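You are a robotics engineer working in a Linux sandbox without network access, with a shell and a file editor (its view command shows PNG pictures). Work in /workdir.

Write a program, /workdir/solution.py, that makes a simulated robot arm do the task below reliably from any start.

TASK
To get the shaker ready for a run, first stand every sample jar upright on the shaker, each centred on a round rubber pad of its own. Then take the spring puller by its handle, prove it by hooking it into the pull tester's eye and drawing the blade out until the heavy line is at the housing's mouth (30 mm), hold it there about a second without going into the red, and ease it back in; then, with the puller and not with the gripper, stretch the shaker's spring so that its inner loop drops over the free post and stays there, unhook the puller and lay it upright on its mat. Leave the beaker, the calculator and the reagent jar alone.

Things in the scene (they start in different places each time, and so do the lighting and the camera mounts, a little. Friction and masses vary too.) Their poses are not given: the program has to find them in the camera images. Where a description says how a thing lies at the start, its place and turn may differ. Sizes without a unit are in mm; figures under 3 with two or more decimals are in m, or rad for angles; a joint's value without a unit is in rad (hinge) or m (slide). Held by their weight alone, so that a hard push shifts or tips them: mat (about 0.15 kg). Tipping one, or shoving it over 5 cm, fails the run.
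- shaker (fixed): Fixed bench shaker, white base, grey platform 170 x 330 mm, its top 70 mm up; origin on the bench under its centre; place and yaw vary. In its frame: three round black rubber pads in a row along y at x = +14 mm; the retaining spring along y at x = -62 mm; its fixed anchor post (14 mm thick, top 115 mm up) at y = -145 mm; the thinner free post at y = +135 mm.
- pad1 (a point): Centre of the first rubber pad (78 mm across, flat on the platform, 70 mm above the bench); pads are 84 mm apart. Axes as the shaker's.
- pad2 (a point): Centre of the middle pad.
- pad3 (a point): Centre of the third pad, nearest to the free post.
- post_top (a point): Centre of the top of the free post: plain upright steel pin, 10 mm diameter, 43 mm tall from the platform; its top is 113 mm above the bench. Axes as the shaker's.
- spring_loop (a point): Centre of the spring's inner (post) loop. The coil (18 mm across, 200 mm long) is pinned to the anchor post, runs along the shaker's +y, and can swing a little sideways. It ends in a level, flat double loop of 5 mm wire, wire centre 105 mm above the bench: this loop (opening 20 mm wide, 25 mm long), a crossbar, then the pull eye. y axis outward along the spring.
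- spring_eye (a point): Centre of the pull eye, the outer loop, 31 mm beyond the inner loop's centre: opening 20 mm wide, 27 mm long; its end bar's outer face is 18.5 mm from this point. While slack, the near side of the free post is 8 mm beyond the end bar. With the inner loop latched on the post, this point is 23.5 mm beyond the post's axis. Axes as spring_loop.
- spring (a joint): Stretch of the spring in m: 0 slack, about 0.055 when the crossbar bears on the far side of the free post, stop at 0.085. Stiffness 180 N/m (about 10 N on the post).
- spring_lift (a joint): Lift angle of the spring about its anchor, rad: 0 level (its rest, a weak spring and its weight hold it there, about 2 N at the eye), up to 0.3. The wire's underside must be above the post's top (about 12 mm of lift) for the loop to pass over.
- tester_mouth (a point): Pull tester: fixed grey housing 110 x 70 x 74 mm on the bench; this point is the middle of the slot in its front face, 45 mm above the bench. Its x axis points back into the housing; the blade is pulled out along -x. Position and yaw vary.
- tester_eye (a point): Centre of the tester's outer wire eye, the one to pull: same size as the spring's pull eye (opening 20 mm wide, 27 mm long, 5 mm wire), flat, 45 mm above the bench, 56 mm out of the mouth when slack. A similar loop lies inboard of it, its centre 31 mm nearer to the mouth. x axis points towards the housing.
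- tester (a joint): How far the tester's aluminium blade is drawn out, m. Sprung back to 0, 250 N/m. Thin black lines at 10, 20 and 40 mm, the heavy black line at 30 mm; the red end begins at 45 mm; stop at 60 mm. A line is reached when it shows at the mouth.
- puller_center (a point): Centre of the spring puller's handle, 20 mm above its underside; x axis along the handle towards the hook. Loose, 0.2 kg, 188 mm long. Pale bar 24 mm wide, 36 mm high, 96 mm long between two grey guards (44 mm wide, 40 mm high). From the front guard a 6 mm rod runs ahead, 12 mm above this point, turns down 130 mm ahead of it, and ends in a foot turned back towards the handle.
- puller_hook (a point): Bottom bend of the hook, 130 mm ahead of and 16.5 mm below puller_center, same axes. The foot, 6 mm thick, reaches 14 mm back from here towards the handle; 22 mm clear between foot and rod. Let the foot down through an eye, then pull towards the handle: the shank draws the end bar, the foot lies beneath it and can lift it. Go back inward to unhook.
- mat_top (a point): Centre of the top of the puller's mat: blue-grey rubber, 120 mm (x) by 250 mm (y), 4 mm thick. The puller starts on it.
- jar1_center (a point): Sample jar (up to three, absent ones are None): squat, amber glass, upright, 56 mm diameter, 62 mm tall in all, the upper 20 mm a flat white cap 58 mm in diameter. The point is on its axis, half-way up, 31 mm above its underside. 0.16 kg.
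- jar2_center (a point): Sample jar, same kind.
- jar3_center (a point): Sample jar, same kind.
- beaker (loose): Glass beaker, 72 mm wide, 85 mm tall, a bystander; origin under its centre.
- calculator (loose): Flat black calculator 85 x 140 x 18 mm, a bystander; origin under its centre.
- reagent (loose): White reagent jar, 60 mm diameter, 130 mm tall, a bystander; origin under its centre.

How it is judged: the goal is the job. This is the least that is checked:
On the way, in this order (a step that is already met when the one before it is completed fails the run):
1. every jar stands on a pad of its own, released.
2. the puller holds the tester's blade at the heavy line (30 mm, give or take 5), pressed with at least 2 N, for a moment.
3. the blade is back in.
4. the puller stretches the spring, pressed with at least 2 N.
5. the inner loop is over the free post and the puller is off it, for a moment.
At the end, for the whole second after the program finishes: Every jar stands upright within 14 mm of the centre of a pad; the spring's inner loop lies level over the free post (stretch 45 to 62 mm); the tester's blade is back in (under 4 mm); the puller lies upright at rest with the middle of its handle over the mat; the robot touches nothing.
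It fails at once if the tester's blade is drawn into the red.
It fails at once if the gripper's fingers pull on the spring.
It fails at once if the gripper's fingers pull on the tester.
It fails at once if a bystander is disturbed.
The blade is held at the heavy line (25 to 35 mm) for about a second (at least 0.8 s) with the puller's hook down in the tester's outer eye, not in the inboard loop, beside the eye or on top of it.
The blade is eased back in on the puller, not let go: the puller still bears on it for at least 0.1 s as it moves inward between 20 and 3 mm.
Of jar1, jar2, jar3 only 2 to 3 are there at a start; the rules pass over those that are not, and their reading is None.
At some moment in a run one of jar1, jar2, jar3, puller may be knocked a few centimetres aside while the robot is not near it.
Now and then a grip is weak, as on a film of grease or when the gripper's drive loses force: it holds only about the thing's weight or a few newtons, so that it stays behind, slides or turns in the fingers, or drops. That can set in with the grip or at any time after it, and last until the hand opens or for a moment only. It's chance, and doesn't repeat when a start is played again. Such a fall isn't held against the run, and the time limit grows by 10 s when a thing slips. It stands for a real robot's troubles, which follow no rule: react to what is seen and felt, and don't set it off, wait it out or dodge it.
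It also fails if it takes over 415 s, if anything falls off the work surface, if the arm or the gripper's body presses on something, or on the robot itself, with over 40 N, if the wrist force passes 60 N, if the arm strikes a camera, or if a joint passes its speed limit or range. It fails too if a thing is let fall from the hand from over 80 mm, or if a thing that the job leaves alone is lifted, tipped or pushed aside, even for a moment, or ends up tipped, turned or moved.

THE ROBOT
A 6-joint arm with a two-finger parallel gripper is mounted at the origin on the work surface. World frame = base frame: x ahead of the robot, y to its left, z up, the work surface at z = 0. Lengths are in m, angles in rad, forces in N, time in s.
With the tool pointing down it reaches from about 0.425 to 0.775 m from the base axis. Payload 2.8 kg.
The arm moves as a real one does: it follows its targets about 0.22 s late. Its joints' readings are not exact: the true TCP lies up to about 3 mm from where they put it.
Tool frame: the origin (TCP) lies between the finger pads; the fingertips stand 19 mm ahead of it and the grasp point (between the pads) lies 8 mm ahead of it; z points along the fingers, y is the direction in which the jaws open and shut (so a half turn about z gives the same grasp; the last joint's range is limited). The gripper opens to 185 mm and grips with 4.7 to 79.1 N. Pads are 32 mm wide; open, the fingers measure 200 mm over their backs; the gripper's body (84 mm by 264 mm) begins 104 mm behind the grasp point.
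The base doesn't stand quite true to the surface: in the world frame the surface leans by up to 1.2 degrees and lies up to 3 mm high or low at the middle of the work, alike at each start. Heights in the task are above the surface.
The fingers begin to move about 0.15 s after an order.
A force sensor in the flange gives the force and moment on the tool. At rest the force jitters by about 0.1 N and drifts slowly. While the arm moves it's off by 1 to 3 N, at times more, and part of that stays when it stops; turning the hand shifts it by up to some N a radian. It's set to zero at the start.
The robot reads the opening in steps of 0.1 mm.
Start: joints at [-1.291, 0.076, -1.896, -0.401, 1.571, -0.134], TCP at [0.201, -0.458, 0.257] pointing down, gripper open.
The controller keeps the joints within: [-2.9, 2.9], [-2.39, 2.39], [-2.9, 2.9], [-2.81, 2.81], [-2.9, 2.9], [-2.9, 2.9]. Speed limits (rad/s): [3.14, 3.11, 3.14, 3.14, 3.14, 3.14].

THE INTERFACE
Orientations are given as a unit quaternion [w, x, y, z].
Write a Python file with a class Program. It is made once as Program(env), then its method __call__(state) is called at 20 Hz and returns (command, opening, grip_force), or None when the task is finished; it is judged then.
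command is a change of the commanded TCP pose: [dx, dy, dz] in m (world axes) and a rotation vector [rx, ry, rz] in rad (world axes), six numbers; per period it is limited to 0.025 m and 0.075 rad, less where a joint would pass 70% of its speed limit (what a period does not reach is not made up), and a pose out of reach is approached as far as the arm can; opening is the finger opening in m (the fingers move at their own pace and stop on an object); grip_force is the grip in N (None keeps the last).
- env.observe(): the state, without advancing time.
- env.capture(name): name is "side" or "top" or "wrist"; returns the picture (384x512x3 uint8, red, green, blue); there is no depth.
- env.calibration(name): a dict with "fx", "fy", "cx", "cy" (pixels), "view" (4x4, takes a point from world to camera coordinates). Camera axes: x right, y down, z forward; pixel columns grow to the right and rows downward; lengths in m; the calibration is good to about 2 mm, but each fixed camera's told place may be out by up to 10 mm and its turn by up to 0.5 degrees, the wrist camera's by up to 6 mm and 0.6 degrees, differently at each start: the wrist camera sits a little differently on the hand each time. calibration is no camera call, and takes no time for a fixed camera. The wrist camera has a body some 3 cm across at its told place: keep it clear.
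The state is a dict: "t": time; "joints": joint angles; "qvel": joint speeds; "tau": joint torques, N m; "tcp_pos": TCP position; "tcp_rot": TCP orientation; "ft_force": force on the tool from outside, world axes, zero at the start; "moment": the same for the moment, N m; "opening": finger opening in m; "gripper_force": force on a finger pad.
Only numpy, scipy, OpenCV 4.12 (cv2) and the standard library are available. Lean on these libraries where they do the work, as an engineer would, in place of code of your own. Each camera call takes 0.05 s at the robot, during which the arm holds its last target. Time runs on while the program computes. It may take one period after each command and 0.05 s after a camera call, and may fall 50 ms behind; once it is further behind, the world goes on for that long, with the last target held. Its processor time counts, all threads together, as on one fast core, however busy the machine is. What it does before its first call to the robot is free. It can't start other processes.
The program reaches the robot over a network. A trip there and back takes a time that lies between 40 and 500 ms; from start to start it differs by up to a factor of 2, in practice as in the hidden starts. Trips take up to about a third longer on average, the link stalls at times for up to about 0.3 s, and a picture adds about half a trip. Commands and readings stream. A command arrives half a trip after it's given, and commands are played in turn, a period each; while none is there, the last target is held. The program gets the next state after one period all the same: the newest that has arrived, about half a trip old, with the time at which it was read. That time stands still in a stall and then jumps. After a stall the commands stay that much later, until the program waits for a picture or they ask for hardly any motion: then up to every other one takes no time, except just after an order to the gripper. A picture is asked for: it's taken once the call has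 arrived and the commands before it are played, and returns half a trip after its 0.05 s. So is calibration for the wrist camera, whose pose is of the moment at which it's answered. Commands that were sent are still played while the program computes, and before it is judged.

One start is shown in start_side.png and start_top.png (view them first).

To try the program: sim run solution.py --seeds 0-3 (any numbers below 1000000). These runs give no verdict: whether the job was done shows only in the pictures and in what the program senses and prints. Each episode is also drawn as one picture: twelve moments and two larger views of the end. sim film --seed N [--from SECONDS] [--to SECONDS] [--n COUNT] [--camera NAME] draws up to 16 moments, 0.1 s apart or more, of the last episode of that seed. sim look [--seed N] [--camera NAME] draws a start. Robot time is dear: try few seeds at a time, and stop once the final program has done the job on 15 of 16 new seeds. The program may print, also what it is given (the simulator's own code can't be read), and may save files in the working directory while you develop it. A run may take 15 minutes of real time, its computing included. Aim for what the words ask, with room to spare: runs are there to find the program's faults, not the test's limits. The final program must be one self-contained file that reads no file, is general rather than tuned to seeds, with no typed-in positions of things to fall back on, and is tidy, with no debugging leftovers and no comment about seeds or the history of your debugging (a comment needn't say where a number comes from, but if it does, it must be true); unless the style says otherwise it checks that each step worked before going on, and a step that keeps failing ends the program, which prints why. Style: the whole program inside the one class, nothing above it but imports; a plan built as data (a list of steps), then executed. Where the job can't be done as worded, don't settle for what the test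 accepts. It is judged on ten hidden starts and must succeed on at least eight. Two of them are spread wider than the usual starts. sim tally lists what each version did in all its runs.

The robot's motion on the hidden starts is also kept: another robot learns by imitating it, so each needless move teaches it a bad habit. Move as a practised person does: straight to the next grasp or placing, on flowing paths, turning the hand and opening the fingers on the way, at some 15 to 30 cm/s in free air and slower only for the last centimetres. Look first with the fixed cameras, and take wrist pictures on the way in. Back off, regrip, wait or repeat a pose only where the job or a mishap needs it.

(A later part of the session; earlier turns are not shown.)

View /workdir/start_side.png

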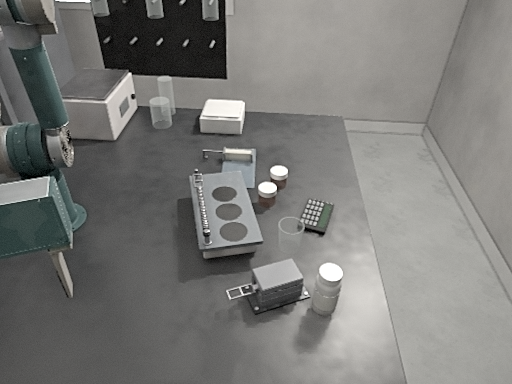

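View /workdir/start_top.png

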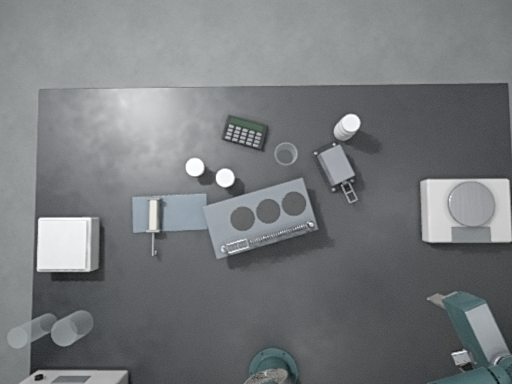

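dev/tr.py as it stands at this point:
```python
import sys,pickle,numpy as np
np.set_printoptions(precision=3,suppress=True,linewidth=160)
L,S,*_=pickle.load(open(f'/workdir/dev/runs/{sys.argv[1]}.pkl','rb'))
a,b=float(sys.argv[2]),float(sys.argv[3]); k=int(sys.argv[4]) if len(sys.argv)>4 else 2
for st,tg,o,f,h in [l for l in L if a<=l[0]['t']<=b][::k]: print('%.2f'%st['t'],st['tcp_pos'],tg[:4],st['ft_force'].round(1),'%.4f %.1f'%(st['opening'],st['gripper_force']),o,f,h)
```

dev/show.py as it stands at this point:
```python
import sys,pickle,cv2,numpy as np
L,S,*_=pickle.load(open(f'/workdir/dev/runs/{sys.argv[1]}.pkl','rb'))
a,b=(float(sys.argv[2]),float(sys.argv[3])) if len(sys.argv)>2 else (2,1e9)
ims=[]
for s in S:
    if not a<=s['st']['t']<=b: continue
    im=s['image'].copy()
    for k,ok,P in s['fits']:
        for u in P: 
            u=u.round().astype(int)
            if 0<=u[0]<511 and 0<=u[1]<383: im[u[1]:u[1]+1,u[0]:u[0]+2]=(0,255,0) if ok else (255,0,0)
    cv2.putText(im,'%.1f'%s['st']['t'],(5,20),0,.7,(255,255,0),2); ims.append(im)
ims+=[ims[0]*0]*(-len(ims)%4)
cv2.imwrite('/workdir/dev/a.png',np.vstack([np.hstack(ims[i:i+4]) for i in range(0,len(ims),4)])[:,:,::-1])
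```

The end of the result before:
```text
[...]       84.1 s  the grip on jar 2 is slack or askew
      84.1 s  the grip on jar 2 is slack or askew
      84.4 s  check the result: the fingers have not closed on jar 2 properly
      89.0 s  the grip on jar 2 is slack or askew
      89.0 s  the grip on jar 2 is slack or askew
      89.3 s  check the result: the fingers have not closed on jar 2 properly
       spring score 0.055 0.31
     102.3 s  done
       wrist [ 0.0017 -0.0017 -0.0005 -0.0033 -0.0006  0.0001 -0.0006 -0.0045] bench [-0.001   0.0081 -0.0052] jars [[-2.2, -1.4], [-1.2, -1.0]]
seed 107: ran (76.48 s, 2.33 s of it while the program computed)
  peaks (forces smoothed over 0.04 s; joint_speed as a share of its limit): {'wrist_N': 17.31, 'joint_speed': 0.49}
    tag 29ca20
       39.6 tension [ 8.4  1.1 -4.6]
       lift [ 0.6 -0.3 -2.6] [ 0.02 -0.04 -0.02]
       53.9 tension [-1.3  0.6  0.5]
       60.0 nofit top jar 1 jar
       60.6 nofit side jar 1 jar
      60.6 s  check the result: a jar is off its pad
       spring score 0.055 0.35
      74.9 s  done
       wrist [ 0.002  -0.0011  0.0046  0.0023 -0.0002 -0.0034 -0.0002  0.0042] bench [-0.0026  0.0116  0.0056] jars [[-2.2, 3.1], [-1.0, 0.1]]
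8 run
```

```bash
cd /workdir; awk '/^seed 103:/,/^seed 104:/' dev/o1.txt | grep marks;  awk '/^seed 106:/,/^seed 107:/' dev/o1.txt | grep marks; cat > dev/blade.py <<'E'
import pickle,numpy as np,sys
from scipy.optimize import least_squares
for t in sys.argv[1:]:
    L,S,*_=pickle.load(open(f'/workdir/dev/runs/{t}.pkl','rb'))
    W=[s for s in S if s['camera']=='wrist']
    out=[]
    for a,b in zip(W,W[1:]):
        if [f for f in a['fits'] if f[0]=='tester']:
            ax=b['hand'][:3,0]; p=b['st']['tcp_pos']
            D=np.array([((l[0]['tcp_pos']-p)@ax,l[0]['ft_force']@ax,l[0]['t']) for l in L if a['st']['t']<l[0]['t']<b['st']['t']+3.5 and abs(l[0]['tcp_pos'][2]-p[2])<.005])
            D=D[D[:,0]<.044]
            r=least_squares(lambda k:k[0]+250*np.maximum(k[1]-D[:,0],0)-D[:,1],[D[0,1],.03],loss='soft_l1')
            band=D[(r.x[1]-D[:,0]>.025),2]
            out.append('blade %.1f mm, in band %.1f s'%(r.x[1]*1000,band.max()-band.min()))
    F=np.array([(l[0]['t'],*l[0]['ft_force']) for l in L]); i=np.abs(F[:,3]).argmax()
    print(t,out,'peak Fz %.1f at %.1f'%(F[i,3],F[i,0]))
E
python3 dev/blade.py $(grep -o "tag .*" dev/o1.txt | cut -c5-); python3 dev/tr.py b062ab 82 85 3; python3 dev/show.py b062ab 30 100; cp dev/a.png dev/b.png;  python3 dev/show.py 202680 5 80
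```

View /workdir/dev/b.png

View /workdir/dev/a.png

```text
       46.0 marks [-0.6  -2.   -1.13] [ 0.0053 -0.029   0.0011 -0.     -0.    ]
       51.3 marks [ 1.26 -1.5  -1.9 ] [ 0.0053 -0.029   0.0011 -0.     -0.    ]
       55.1 marks [-5.09 -6.75  1.02] [ 0.0051 -0.029   0.001  -0.     -0.    ]
       65.7 marks [ 0.18 -1.75  0.24] [ 0.0057 -0.0307  0.0014 -0.0001 -0.0002]
       68.7 marks [ 0.73 -1.25  0.32] [ 0.0057 -0.0307  0.0014 -0.0001 -0.0002]
       72.4 marks [-0.01 -2.25  0.28] [ 0.0057 -0.0306  0.0006 -0.0001 -0.0002]
       79.1 marks [-0.38 -2.    0.41] [ 0.0057 -0.0306  0.0006 -0.0001 -0.0002]
       83.0 marks [-0.44 -2.    0.46] [ 0.0056 -0.0304  0.0016 -0.0001 -0.0001]
       31.4 marks [-0.47 -2.   -0.95] [ 0.0059 -0.0288 -0.0181 -0.     -0.    ]
       36.7 marks [-0.33 -2.   -1.05] [ 0.0059 -0.0288 -0.0181 -0.     -0.    ]
       40.5 marks [-5.03 -6.5   0.79] [ 0.0058 -0.0286 -0.0183 -0.     -0.    ]
       51.0 marks [-0.09 -1.5  -0.26] [ 0.0052 -0.0306  0.0034 -0.     -0.    ]
       53.8 marks [ 0.19 -1.25 -0.07] [ 0.0052 -0.0306  0.0034 -0.     -0.    ]
       57.6 marks [-0.24 -1.5  -0.17] [ 0.0052 -0.0306  0.0035 -0.     -0.    ]
       64.0 marks [ 0.68 -1.5  -0.12] [ 0.0052 -0.0306  0.0035 -0.     -0.    ]
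       68.0 marks [ 0.32 -1.5  -0.09] [ 0.0048 -0.0303  0.0047 -0.     -0.0001]
6115a0 ['blade 29.8 mm, in band 1.1 s'] peak Fz 6.5 at 34.1
7b1c0a ['blade 31.3 mm, in band 1.0 s'] peak Fz 6.5 at 65.3
6b109d ['blade 30.8 mm, in band 1.8 s'] peak Fz 29.3 at 30.9
48a090 ['blade 29.3 mm, in band 0.9 s', 'blade 30.2 mm, in band 1.1 s'] peak Fz 19.5 at 89.7
af8213 ['blade 32.2 mm, in band 2.0 s'] peak Fz 8.6 at 33.9
202680 ['blade 29.8 mm, in band 1.6 s'] peak Fz 6.5 at 34.5
82.07 [ 0.711 -0.019  0.159] [ 0.711 -0.019  0.157  0.235] [-3.1 -3.4  0.3] 0.0519 0.0 0.078 15.0 None
82.21 [ 0.711 -0.019  0.159] [ 0.712 -0.019  0.147  0.235] [-3.3 -3.2  0.5] 0.0519 0.0 0.078 15.0 None
82.26 [ 0.711 -0.019  0.159] [ 0.712 -0.018  0.128  0.235] [-3.2 -3.3  0.3] 0.0519 0.0 0.078 15.0 None
82.52 [ 0.711 -0.019  0.158] [ 0.712 -0.018  0.107  0.235] [-3.2 -3.2  0.5] 0.0523 0.0 0.078 15.0 None
82.58 [ 0.711 -0.019  0.158] [ 0.713 -0.018  0.087  0.235] [-3.5 -3.4  1.2] 0.0583 0.0 0.078 15.0 None
82.72 [ 0.714 -0.019  0.155] [ 0.713 -0.018  0.068  0.235] [-3.3 -2.7  1.6] 0.0765 0.0 0.078 15.0 None
82.88 [ 0.713 -0.019  0.139] [ 0.713 -0.018  0.053  0.235] [-4.  -3.3 -0.7] 0.0780 0.0 0.078 15.0 None
82.98 [ 0.712 -0.019  0.13 ] [ 0.713 -0.018  0.045  0.235] [-3.9 -3.5  0.9] 0.0780 0.0 0.078 15.0 None
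83.21 [ 0.713 -0.019  0.105] [ 0.713 -0.018  0.042  0.235] [-3.9 -2.9  0.5] 0.0780 0.0 0.078 15.0 None
83.28 [ 0.715 -0.019  0.098] [ 0.713 -0.018  0.042  0.235] [-9.8  0.5 37.1] 0.0780 18.8 0.0 15.0 None
84.14 [ 0.713 -0.019  0.044] [ 0.713 -0.018  0.042  0.235] [-3.7 -3.   2.3] 0.0639 14.0 0.078 15.0 None
84.25 [ 0.713 -0.019  0.044] [ 0.713 -0.018  0.042  0.235] [-3.8 -2.8  3.2] 0.0639 14.0 0.078 15.0 None
84.43 [ 0.714 -0.019  0.044] [ 0.713 -0.018  0.043  0.235] [-2.9 -4.4  4.7] 0.0639 14.0 0.078 15.0 None
84.58 [ 0.714 -0.019  0.044] [ 0.713 -0.018  0.049  0.235] [-2.7 -4.4  5.5] 0.0639 14.0 0.078 15.0 None
84.73 [ 0.713 -0.018  0.042] [ 0.713 -0.018  0.065  0.235] [-3.3 -3.3  0.2] 0.0761 0.0 0.078 15.0 None
84.85 [ 0.712 -0.018  0.042] [ 0.713 -0.018  0.086  0.235] [-3.4 -3.  -0.1] 0.0779 0.0 0.078 15.0 None
Traceback (most recent call last):
  File "/workdir/dev/blade.py", line 14, in <module>
    out.append('blade %.1f mm, in band %.1f s'%(r.x[1]*1000,band.max()-band.min()))
                                                            ~~~~~~~~^^
ValueError: zero-size array to reduction operation maximum which has no identity
```

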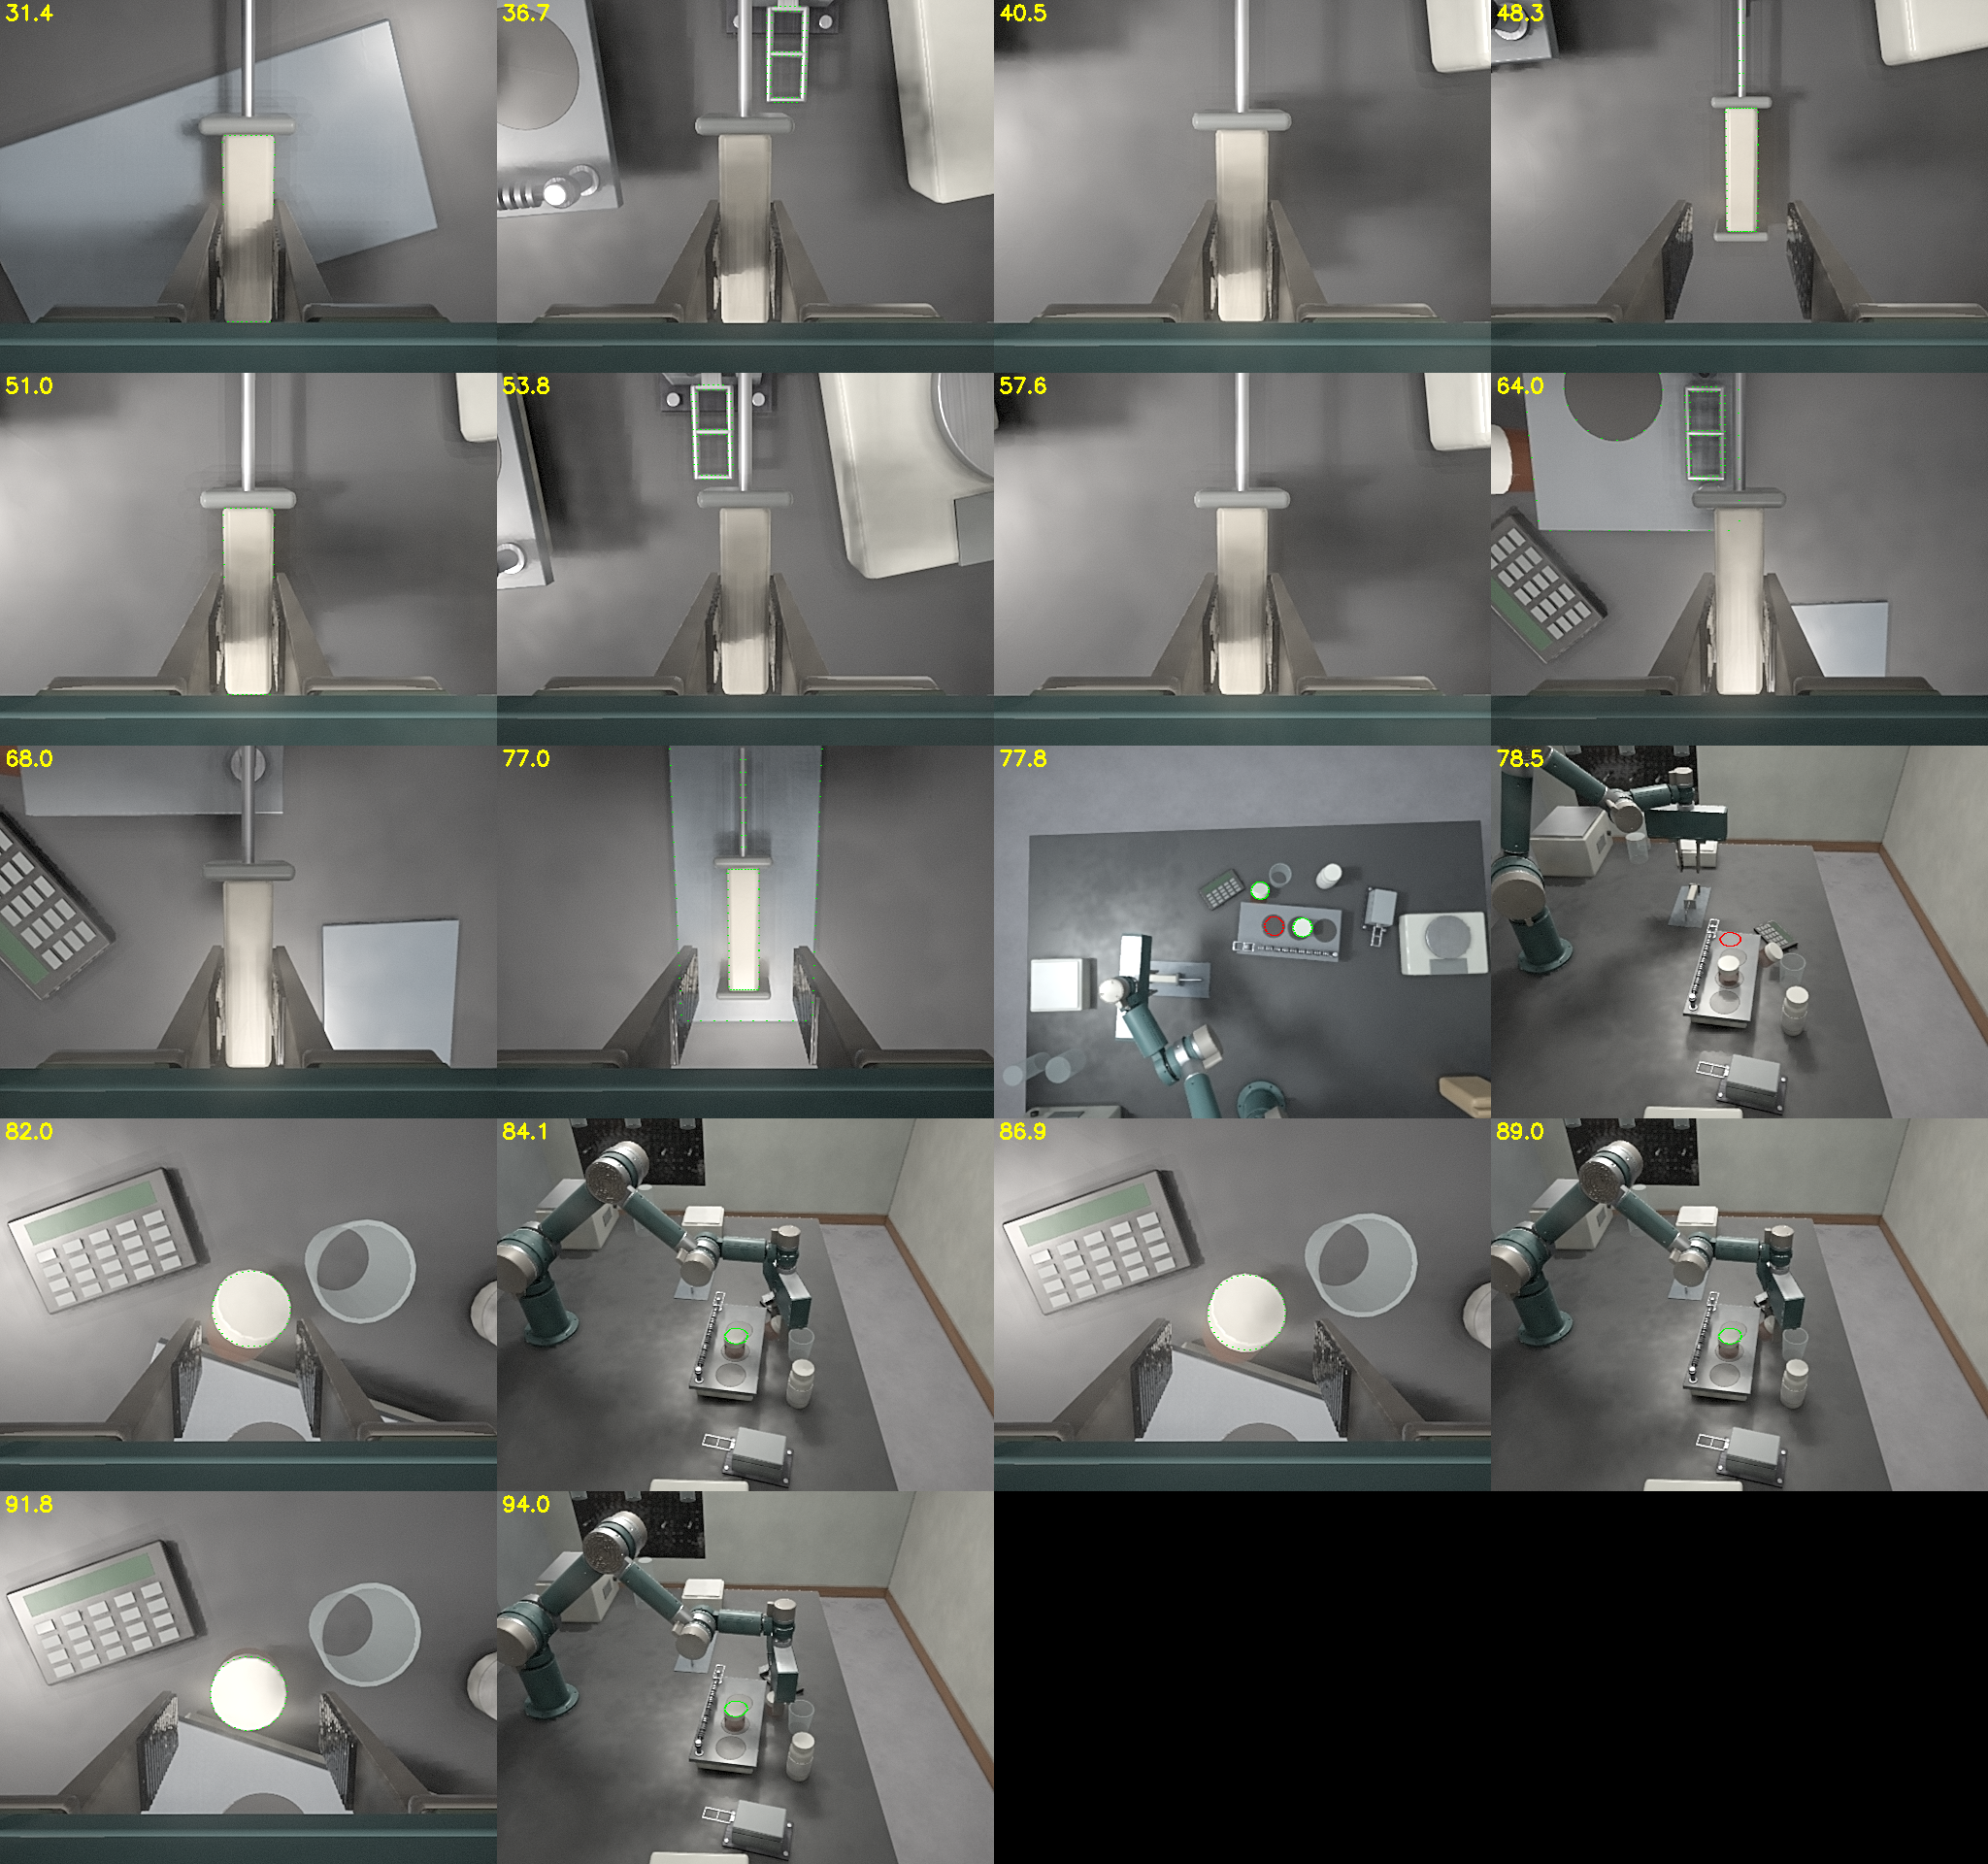

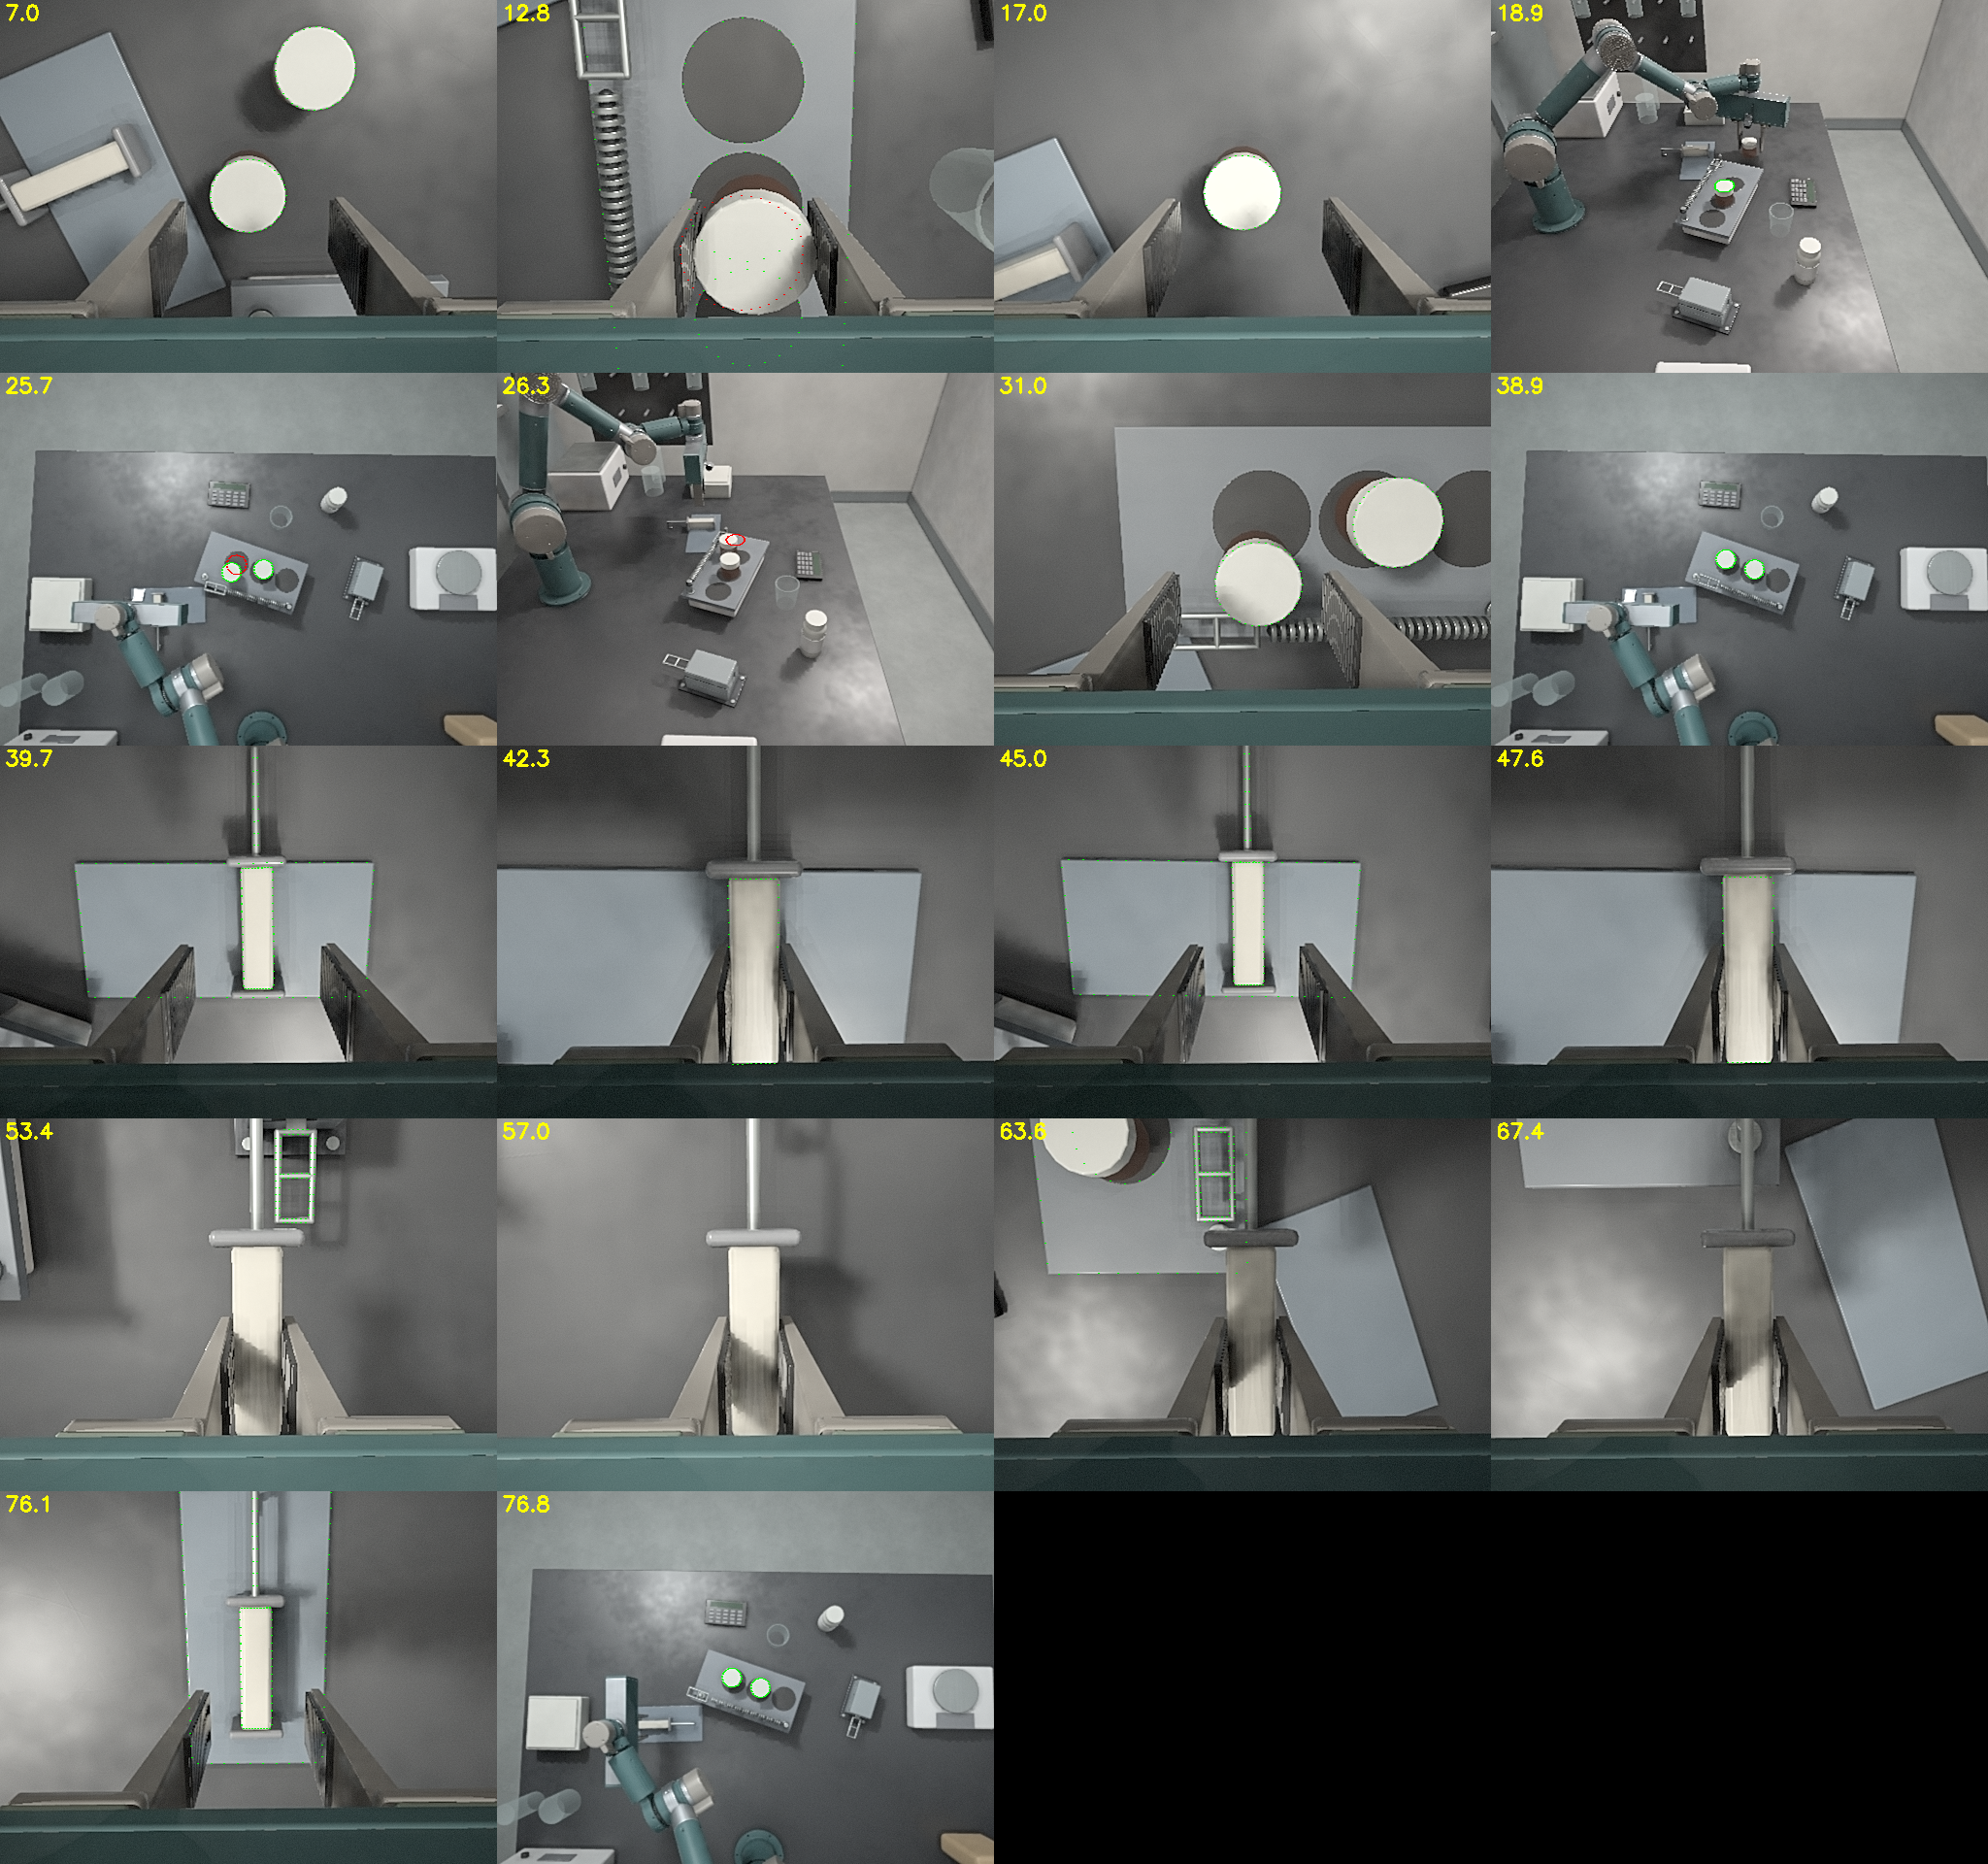

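```bash
cd /workdir; python3 dev/tr.py b062ab 38 40.6 2 | cut -c1-100; echo; python3 dev/tr.py 48a090 52.6 55.2 2| cut -c1-100; echo;  python3 dev/tr.py 6b109d 29.5 32.5 3| cut -c1-120; python3 dev/show.py 6b109d 20 40
```

View /workdir/dev/a.png

```text
38.02 [ 0.414 -0.372  0.094] [ 0.407 -0.373  0.06  -0.2  ] [-3.1 -1.5 -1. ] 0.0239 25.0 0.0 25.0 pul
38.12 [ 0.41  -0.374  0.087] [ 0.407 -0.373  0.056 -0.2  ] [-3.4 -2.4 -1.2] 0.0239 25.0 0.0 25.0 pul
38.19 [ 0.408 -0.374  0.083] [ 0.406 -0.373  0.052 -0.2  ] [-3.1 -2.2 -1.4] 0.0239 25.0 0.0 25.0 pul
38.29 [ 0.408 -0.374  0.078] [ 0.404 -0.372  0.05  -0.2  ] [-3.5 -1.9 -1.7] 0.0239 25.0 0.0 25.0 pul
38.40 [ 0.407 -0.374  0.073] [ 0.4   -0.371  0.05  -0.2  ] [-3.2 -2.  -1.3] 0.0239 25.0 0.0 25.0 pul
38.46 [ 0.407 -0.374  0.07 ] [ 0.396 -0.371  0.05  -0.2  ] [-3.8 -1.  -1.6] 0.0239 25.0 0.0 25.0 pul
38.62 [ 0.407 -0.373  0.063] [ 0.392 -0.37   0.05  -0.2  ] [-3.  -1.9 -1.5] 0.0239 25.0 0.0 25.0 pul
38.71 [ 0.407 -0.373  0.059] [ 0.388 -0.369  0.05  -0.2  ] [-2.8 -1.9 -0.6] 0.0239 25.0 0.0 25.0 pul
38.80 [ 0.407 -0.373  0.056] [ 0.383 -0.368  0.05  -0.2  ] [-3.1 -1.2 -1.6] 0.0239 25.0 0.0 25.0 pul
38.90 [ 0.405 -0.373  0.053] [ 0.379 -0.367  0.05  -0.2  ] [-2.7 -2.5 -1.2] 0.0239 25.0 0.0 25.0 pul
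38.98 [ 0.403 -0.372  0.051] [ 0.375 -0.366  0.05  -0.2  ] [-2.4 -2.  -1.3] 0.0239 25.0 0.0 25.0 pul
39.08 [ 0.4   -0.372  0.05 ] [ 0.37  -0.365  0.05  -0.2  ] [-2.4 -2.1 -1.6] 0.0239 25.0 0.0 25.0 pul
39.21 [ 0.394 -0.37   0.048] [ 0.366 -0.364  0.05  -0.2  ] [-3.  -2.4 -2.4] 0.0239 25.0 0.0 25.0 pul
39.27 [ 0.392 -0.37   0.048] [ 0.362 -0.364  0.05  -0.2  ] [-2.8 -2.  -2.3] 0.0239 25.0 0.0 25.0 pul
39.33 [ 0.389 -0.369  0.049] [ 0.36  -0.363  0.05  -0.2  ] [-2.4 -2.5 -1.5] 0.0239 25.0 0.0 25.0 pul
39.43 [ 0.385 -0.369  0.05 ] [ 0.36  -0.363  0.05  -0.2  ] [-1.1 -1.8 -2. ] 0.0239 25.0 0.0 25.0 pul
39.53 [ 0.381 -0.368  0.05 ] [ 0.36  -0.363  0.05  -0.2  ] [-1.  -2.5 -2.3] 0.0239 25.0 0.0 25.0 pul
39.61 [ 0.378 -0.367  0.05 ] [ 0.36  -0.363  0.05  -0.2  ] [ 0.1 -2.9 -1.6] 0.0239 25.0 0.0 25.0 pul
39.71 [ 0.374 -0.367  0.051] [ 0.36  -0.363  0.05  -0.2  ] [ 1.1 -2.5 -1.2] 0.0239 25.0 0.0 25.0 pul
39.92 [ 0.365 -0.365  0.051] [ 0.36  -0.363  0.05  -0.2  ] [ 2.3 -2.7 -2.6] 0.0239 25.0 0.0 15.0 pul
40.59 [ 0.36  -0.364  0.051] [ 0.361 -0.363  0.05  -0.2  ] [ 4.2 -3.9 -3.1] 0.0239 25.0 0.0 15.0 pul

52.61 [ 0.405 -0.369  0.097] [ 0.398 -0.37   0.065 -0.127] [-1.   3.  -2.7] 0.0239 25.0 0.0 25.0 pul
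52.71 [ 0.401 -0.37   0.09 ] [ 0.398 -0.37   0.061 -0.127] [-1.1  3.5 -2.8] 0.0239 25.0 0.0 25.0 pul
52.77 [ 0.4   -0.37   0.087] [ 0.398 -0.37   0.057 -0.127] [-0.6  2.9 -2.4] 0.0239 25.0 0.0 25.0 pul
52.87 [ 0.399 -0.371  0.083] [ 0.396 -0.369  0.055 -0.127] [-0.6  2.6 -2. ] 0.0239 25.0 0.0 25.0 pul
53.01 [ 0.399 -0.37   0.077] [ 0.392 -0.369  0.054 -0.127] [-0.1  2.3 -2.7] 0.0239 25.0 0.0 25.0 pul
53.11 [ 0.399 -0.37   0.073] [ 0.387 -0.368  0.054 -0.127] [-0.6  2.6 -2.3] 0.0239 25.0 0.0 25.0 pul
53.21 [ 0.399 -0.37   0.068] [ 0.383 -0.368  0.054 -0.127] [-0.9  2.5 -2.2] 0.0239 25.0 0.0 25.0 pul
53.31 [ 0.399 -0.37   0.064] [ 0.379 -0.367  0.054 -0.127] [-1.   2.5 -2.3] 0.0239 25.0 0.0 25.0 pul
53.41 [ 0.398 -0.37   0.06 ] [ 0.374 -0.367  0.054 -0.127] [-1.   2.9 -2.8] 0.0239 25.0 0.0 25.0 pul
53.48 [ 0.397 -0.37   0.058] [ 0.37  -0.366  0.054 -0.127] [-0.5  3.1 -3. ] 0.0239 25.0 0.0 25.0 pul
53.58 [ 0.394 -0.369  0.056] [ 0.366 -0.365  0.055 -0.127] [-0.3  2.7 -2.3] 0.0239 25.0 0.0 25.0 pul
53.69 [ 0.389 -0.368  0.054] [ 0.361 -0.365  0.055 -0.127] [-0.8  2.8 -3.1] 0.0239 25.0 0.0 25.0 pul
53.79 [ 0.385 -0.368  0.053] [ 0.357 -0.364  0.055 -0.127] [-0.5  3.  -3. ] 0.0239 25.0 0.0 25.0 pul
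53.89 [ 0.382 -0.368  0.054] [ 0.353 -0.364  0.055 -0.127] [-0.1  2.9 -2.1] 0.0239 25.0 0.0 25.0 pul
54.01 [ 0.378 -0.367  0.055] [ 0.351 -0.364  0.055 -0.127] [ 0.4  2.8 -2.6] 0.0239 25.0 0.0 25.0 pul
54.11 [ 0.375 -0.367  0.055] [ 0.351 -0.363  0.055 -0.127] [ 1.5  2.9 -2.8] 0.0239 25.0 0.0 25.0 pul
54.21 [ 0.371 -0.367  0.055] [ 0.351 -0.363  0.055 -0.127] [ 2.5  2.6 -3. ] 0.0239 25.0 0.0 25.0 pul
54.24 [ 0.37  -0.366  0.055] [ 0.351 -0.363  0.055 -0.127] [ 3.   2.  -3.3] 0.0239 25.0 0.0 25.0 pul
54.34 [ 0.366 -0.366  0.056] [ 0.351 -0.363  0.055 -0.127] [ 3.   2.6 -3.1] 0.0239 25.0 0.0 25.0 pul
54.50 [ 0.359 -0.365  0.056] [ 0.351 -0.363  0.055 -0.127] [ 4.5  2.2 -3.1] 0.0239 25.0 0.0 15.0 pul
55.12 [ 0.351 -0.364  0.056] [ 0.351 -0.364  0.055 -0.127] [ 6.2  1.3 -4.4] 0.0239 25.0 0.0 15.0 pul

29.52 [0.628 0.009 0.109] [0.627 0.01  0.12  1.426] [ 0.6 -0.4  1. ] 0.0570 15.0 0.0 15.0 jar 2
29.57 [0.628 0.009 0.109] [0.62  0.004 0.134 1.426] [ 0.7 -0.5  1. ] 0.0570 15.0 0.0 15.0 jar 2
29.75 [0.627 0.009 0.108] [ 0.601 -0.012  0.136  1.426] [ 1.  -0.5  1.4] 0.0570 15.0 0.0 15.0 jar 2
29.91 [0.627 0.009 0.108] [ 0.588 -0.021  0.129  1.426] [ 2.4 -0.6  1.3] 0.0570 15.0 0.0 15.0 jar 2
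30.11 [0.623 0.01  0.115] [ 0.587 -0.022  0.12   1.426] [ 1.3 -0.3 -2.3] 0.0575 15.0 0.0 15.0 jar 2
30.27 [0.621 0.004 0.134] [ 0.587 -0.022  0.112  1.426] [ 3.7 -0.1  0.8] 0.0577 15.0 0.0 15.0 jar 2
30.42 [ 0.604 -0.009  0.136] [ 0.587 -0.022  0.109  1.426] [ 0.8 -0.5 -1.5] 0.0577 15.0 0.0 15.0 jar 2
30.52 [ 0.595 -0.016  0.134] [ 0.587 -0.022  0.109  1.426] [ 0.2 -0.5 -1.4] 0.0577 15.0 0.078 15.0 None
30.71 [ 0.59  -0.021  0.127] [ 0.587 -0.022  0.109  1.426] [ 1.2 -0.4 -0.8] 0.0577 15.0 0.078 15.0 None
30.81 [ 0.589 -0.022  0.121] [ 0.587 -0.022  0.109  1.426] [ 1.3 -0.5 -1.7] 0.0577 15.0 0.078 15.0 None
30.99 [ 0.59  -0.022  0.117] [ 0.587 -0.022  0.112  1.426] [-13.7   1.7  27. ] 0.0576 15.1 0.078 15.0 None
31.16 [ 0.588 -0.022  0.112] [ 0.587 -0.022  0.124  1.426] [ 0.7 -0.3  0.2] 0.0691 0.0 0.078 15.0 None
31.31 [ 0.588 -0.022  0.11 ] [ 0.587 -0.022  0.142  1.425] [ 1.3 -1.   0.3] 0.0777 0.0 0.078 15.0 None
31.45 [ 0.588 -0.022  0.11 ] [ 0.587 -0.016  0.159  1.423] [ 1.2 -1.   0.5] 0.0780 0.0 0.078 15.0 None
31.62 [ 0.585 -0.022  0.11 ] [0.586 0.007 0.167 1.411] [ 1.4 -0.7 -1.4] 0.0780 0.0 0.078 15.0 None
31.74 [ 0.585 -0.022  0.118] [0.584 0.045 0.167 1.393] [ 0.7 -1.3 -1.7] 0.0780 0.0 0.078 15.0 None
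31.93 [ 0.587 -0.022  0.141] [0.582 0.086 0.166 1.374] [0.7 0.2 0.5] 0.0780 0.0 0.078 15.0 None
32.02 [ 0.587 -0.021  0.151] [0.579 0.127 0.165 1.354] [ 1.1 -1.4 -0.6] 0.0780 0.0 0.078 15.0 None
32.22 [0.586 0.005 0.165] [0.577 0.168 0.164 1.335] [ 1.4 -2.4  0.3] 0.0780 0.0 0.078 15.0 None
32.33 [0.585 0.032 0.167] [0.575 0.209 0.163 1.316] [ 1.1 -1.  -0.7] 0.0780 0.0 0.078 15.0 None
32.45 [0.583 0.062 0.168] [0.572 0.25  0.162 1.296] [ 1.3 -0.5 -1.4] 0.0780 0.0 0.078 15.0 None
```

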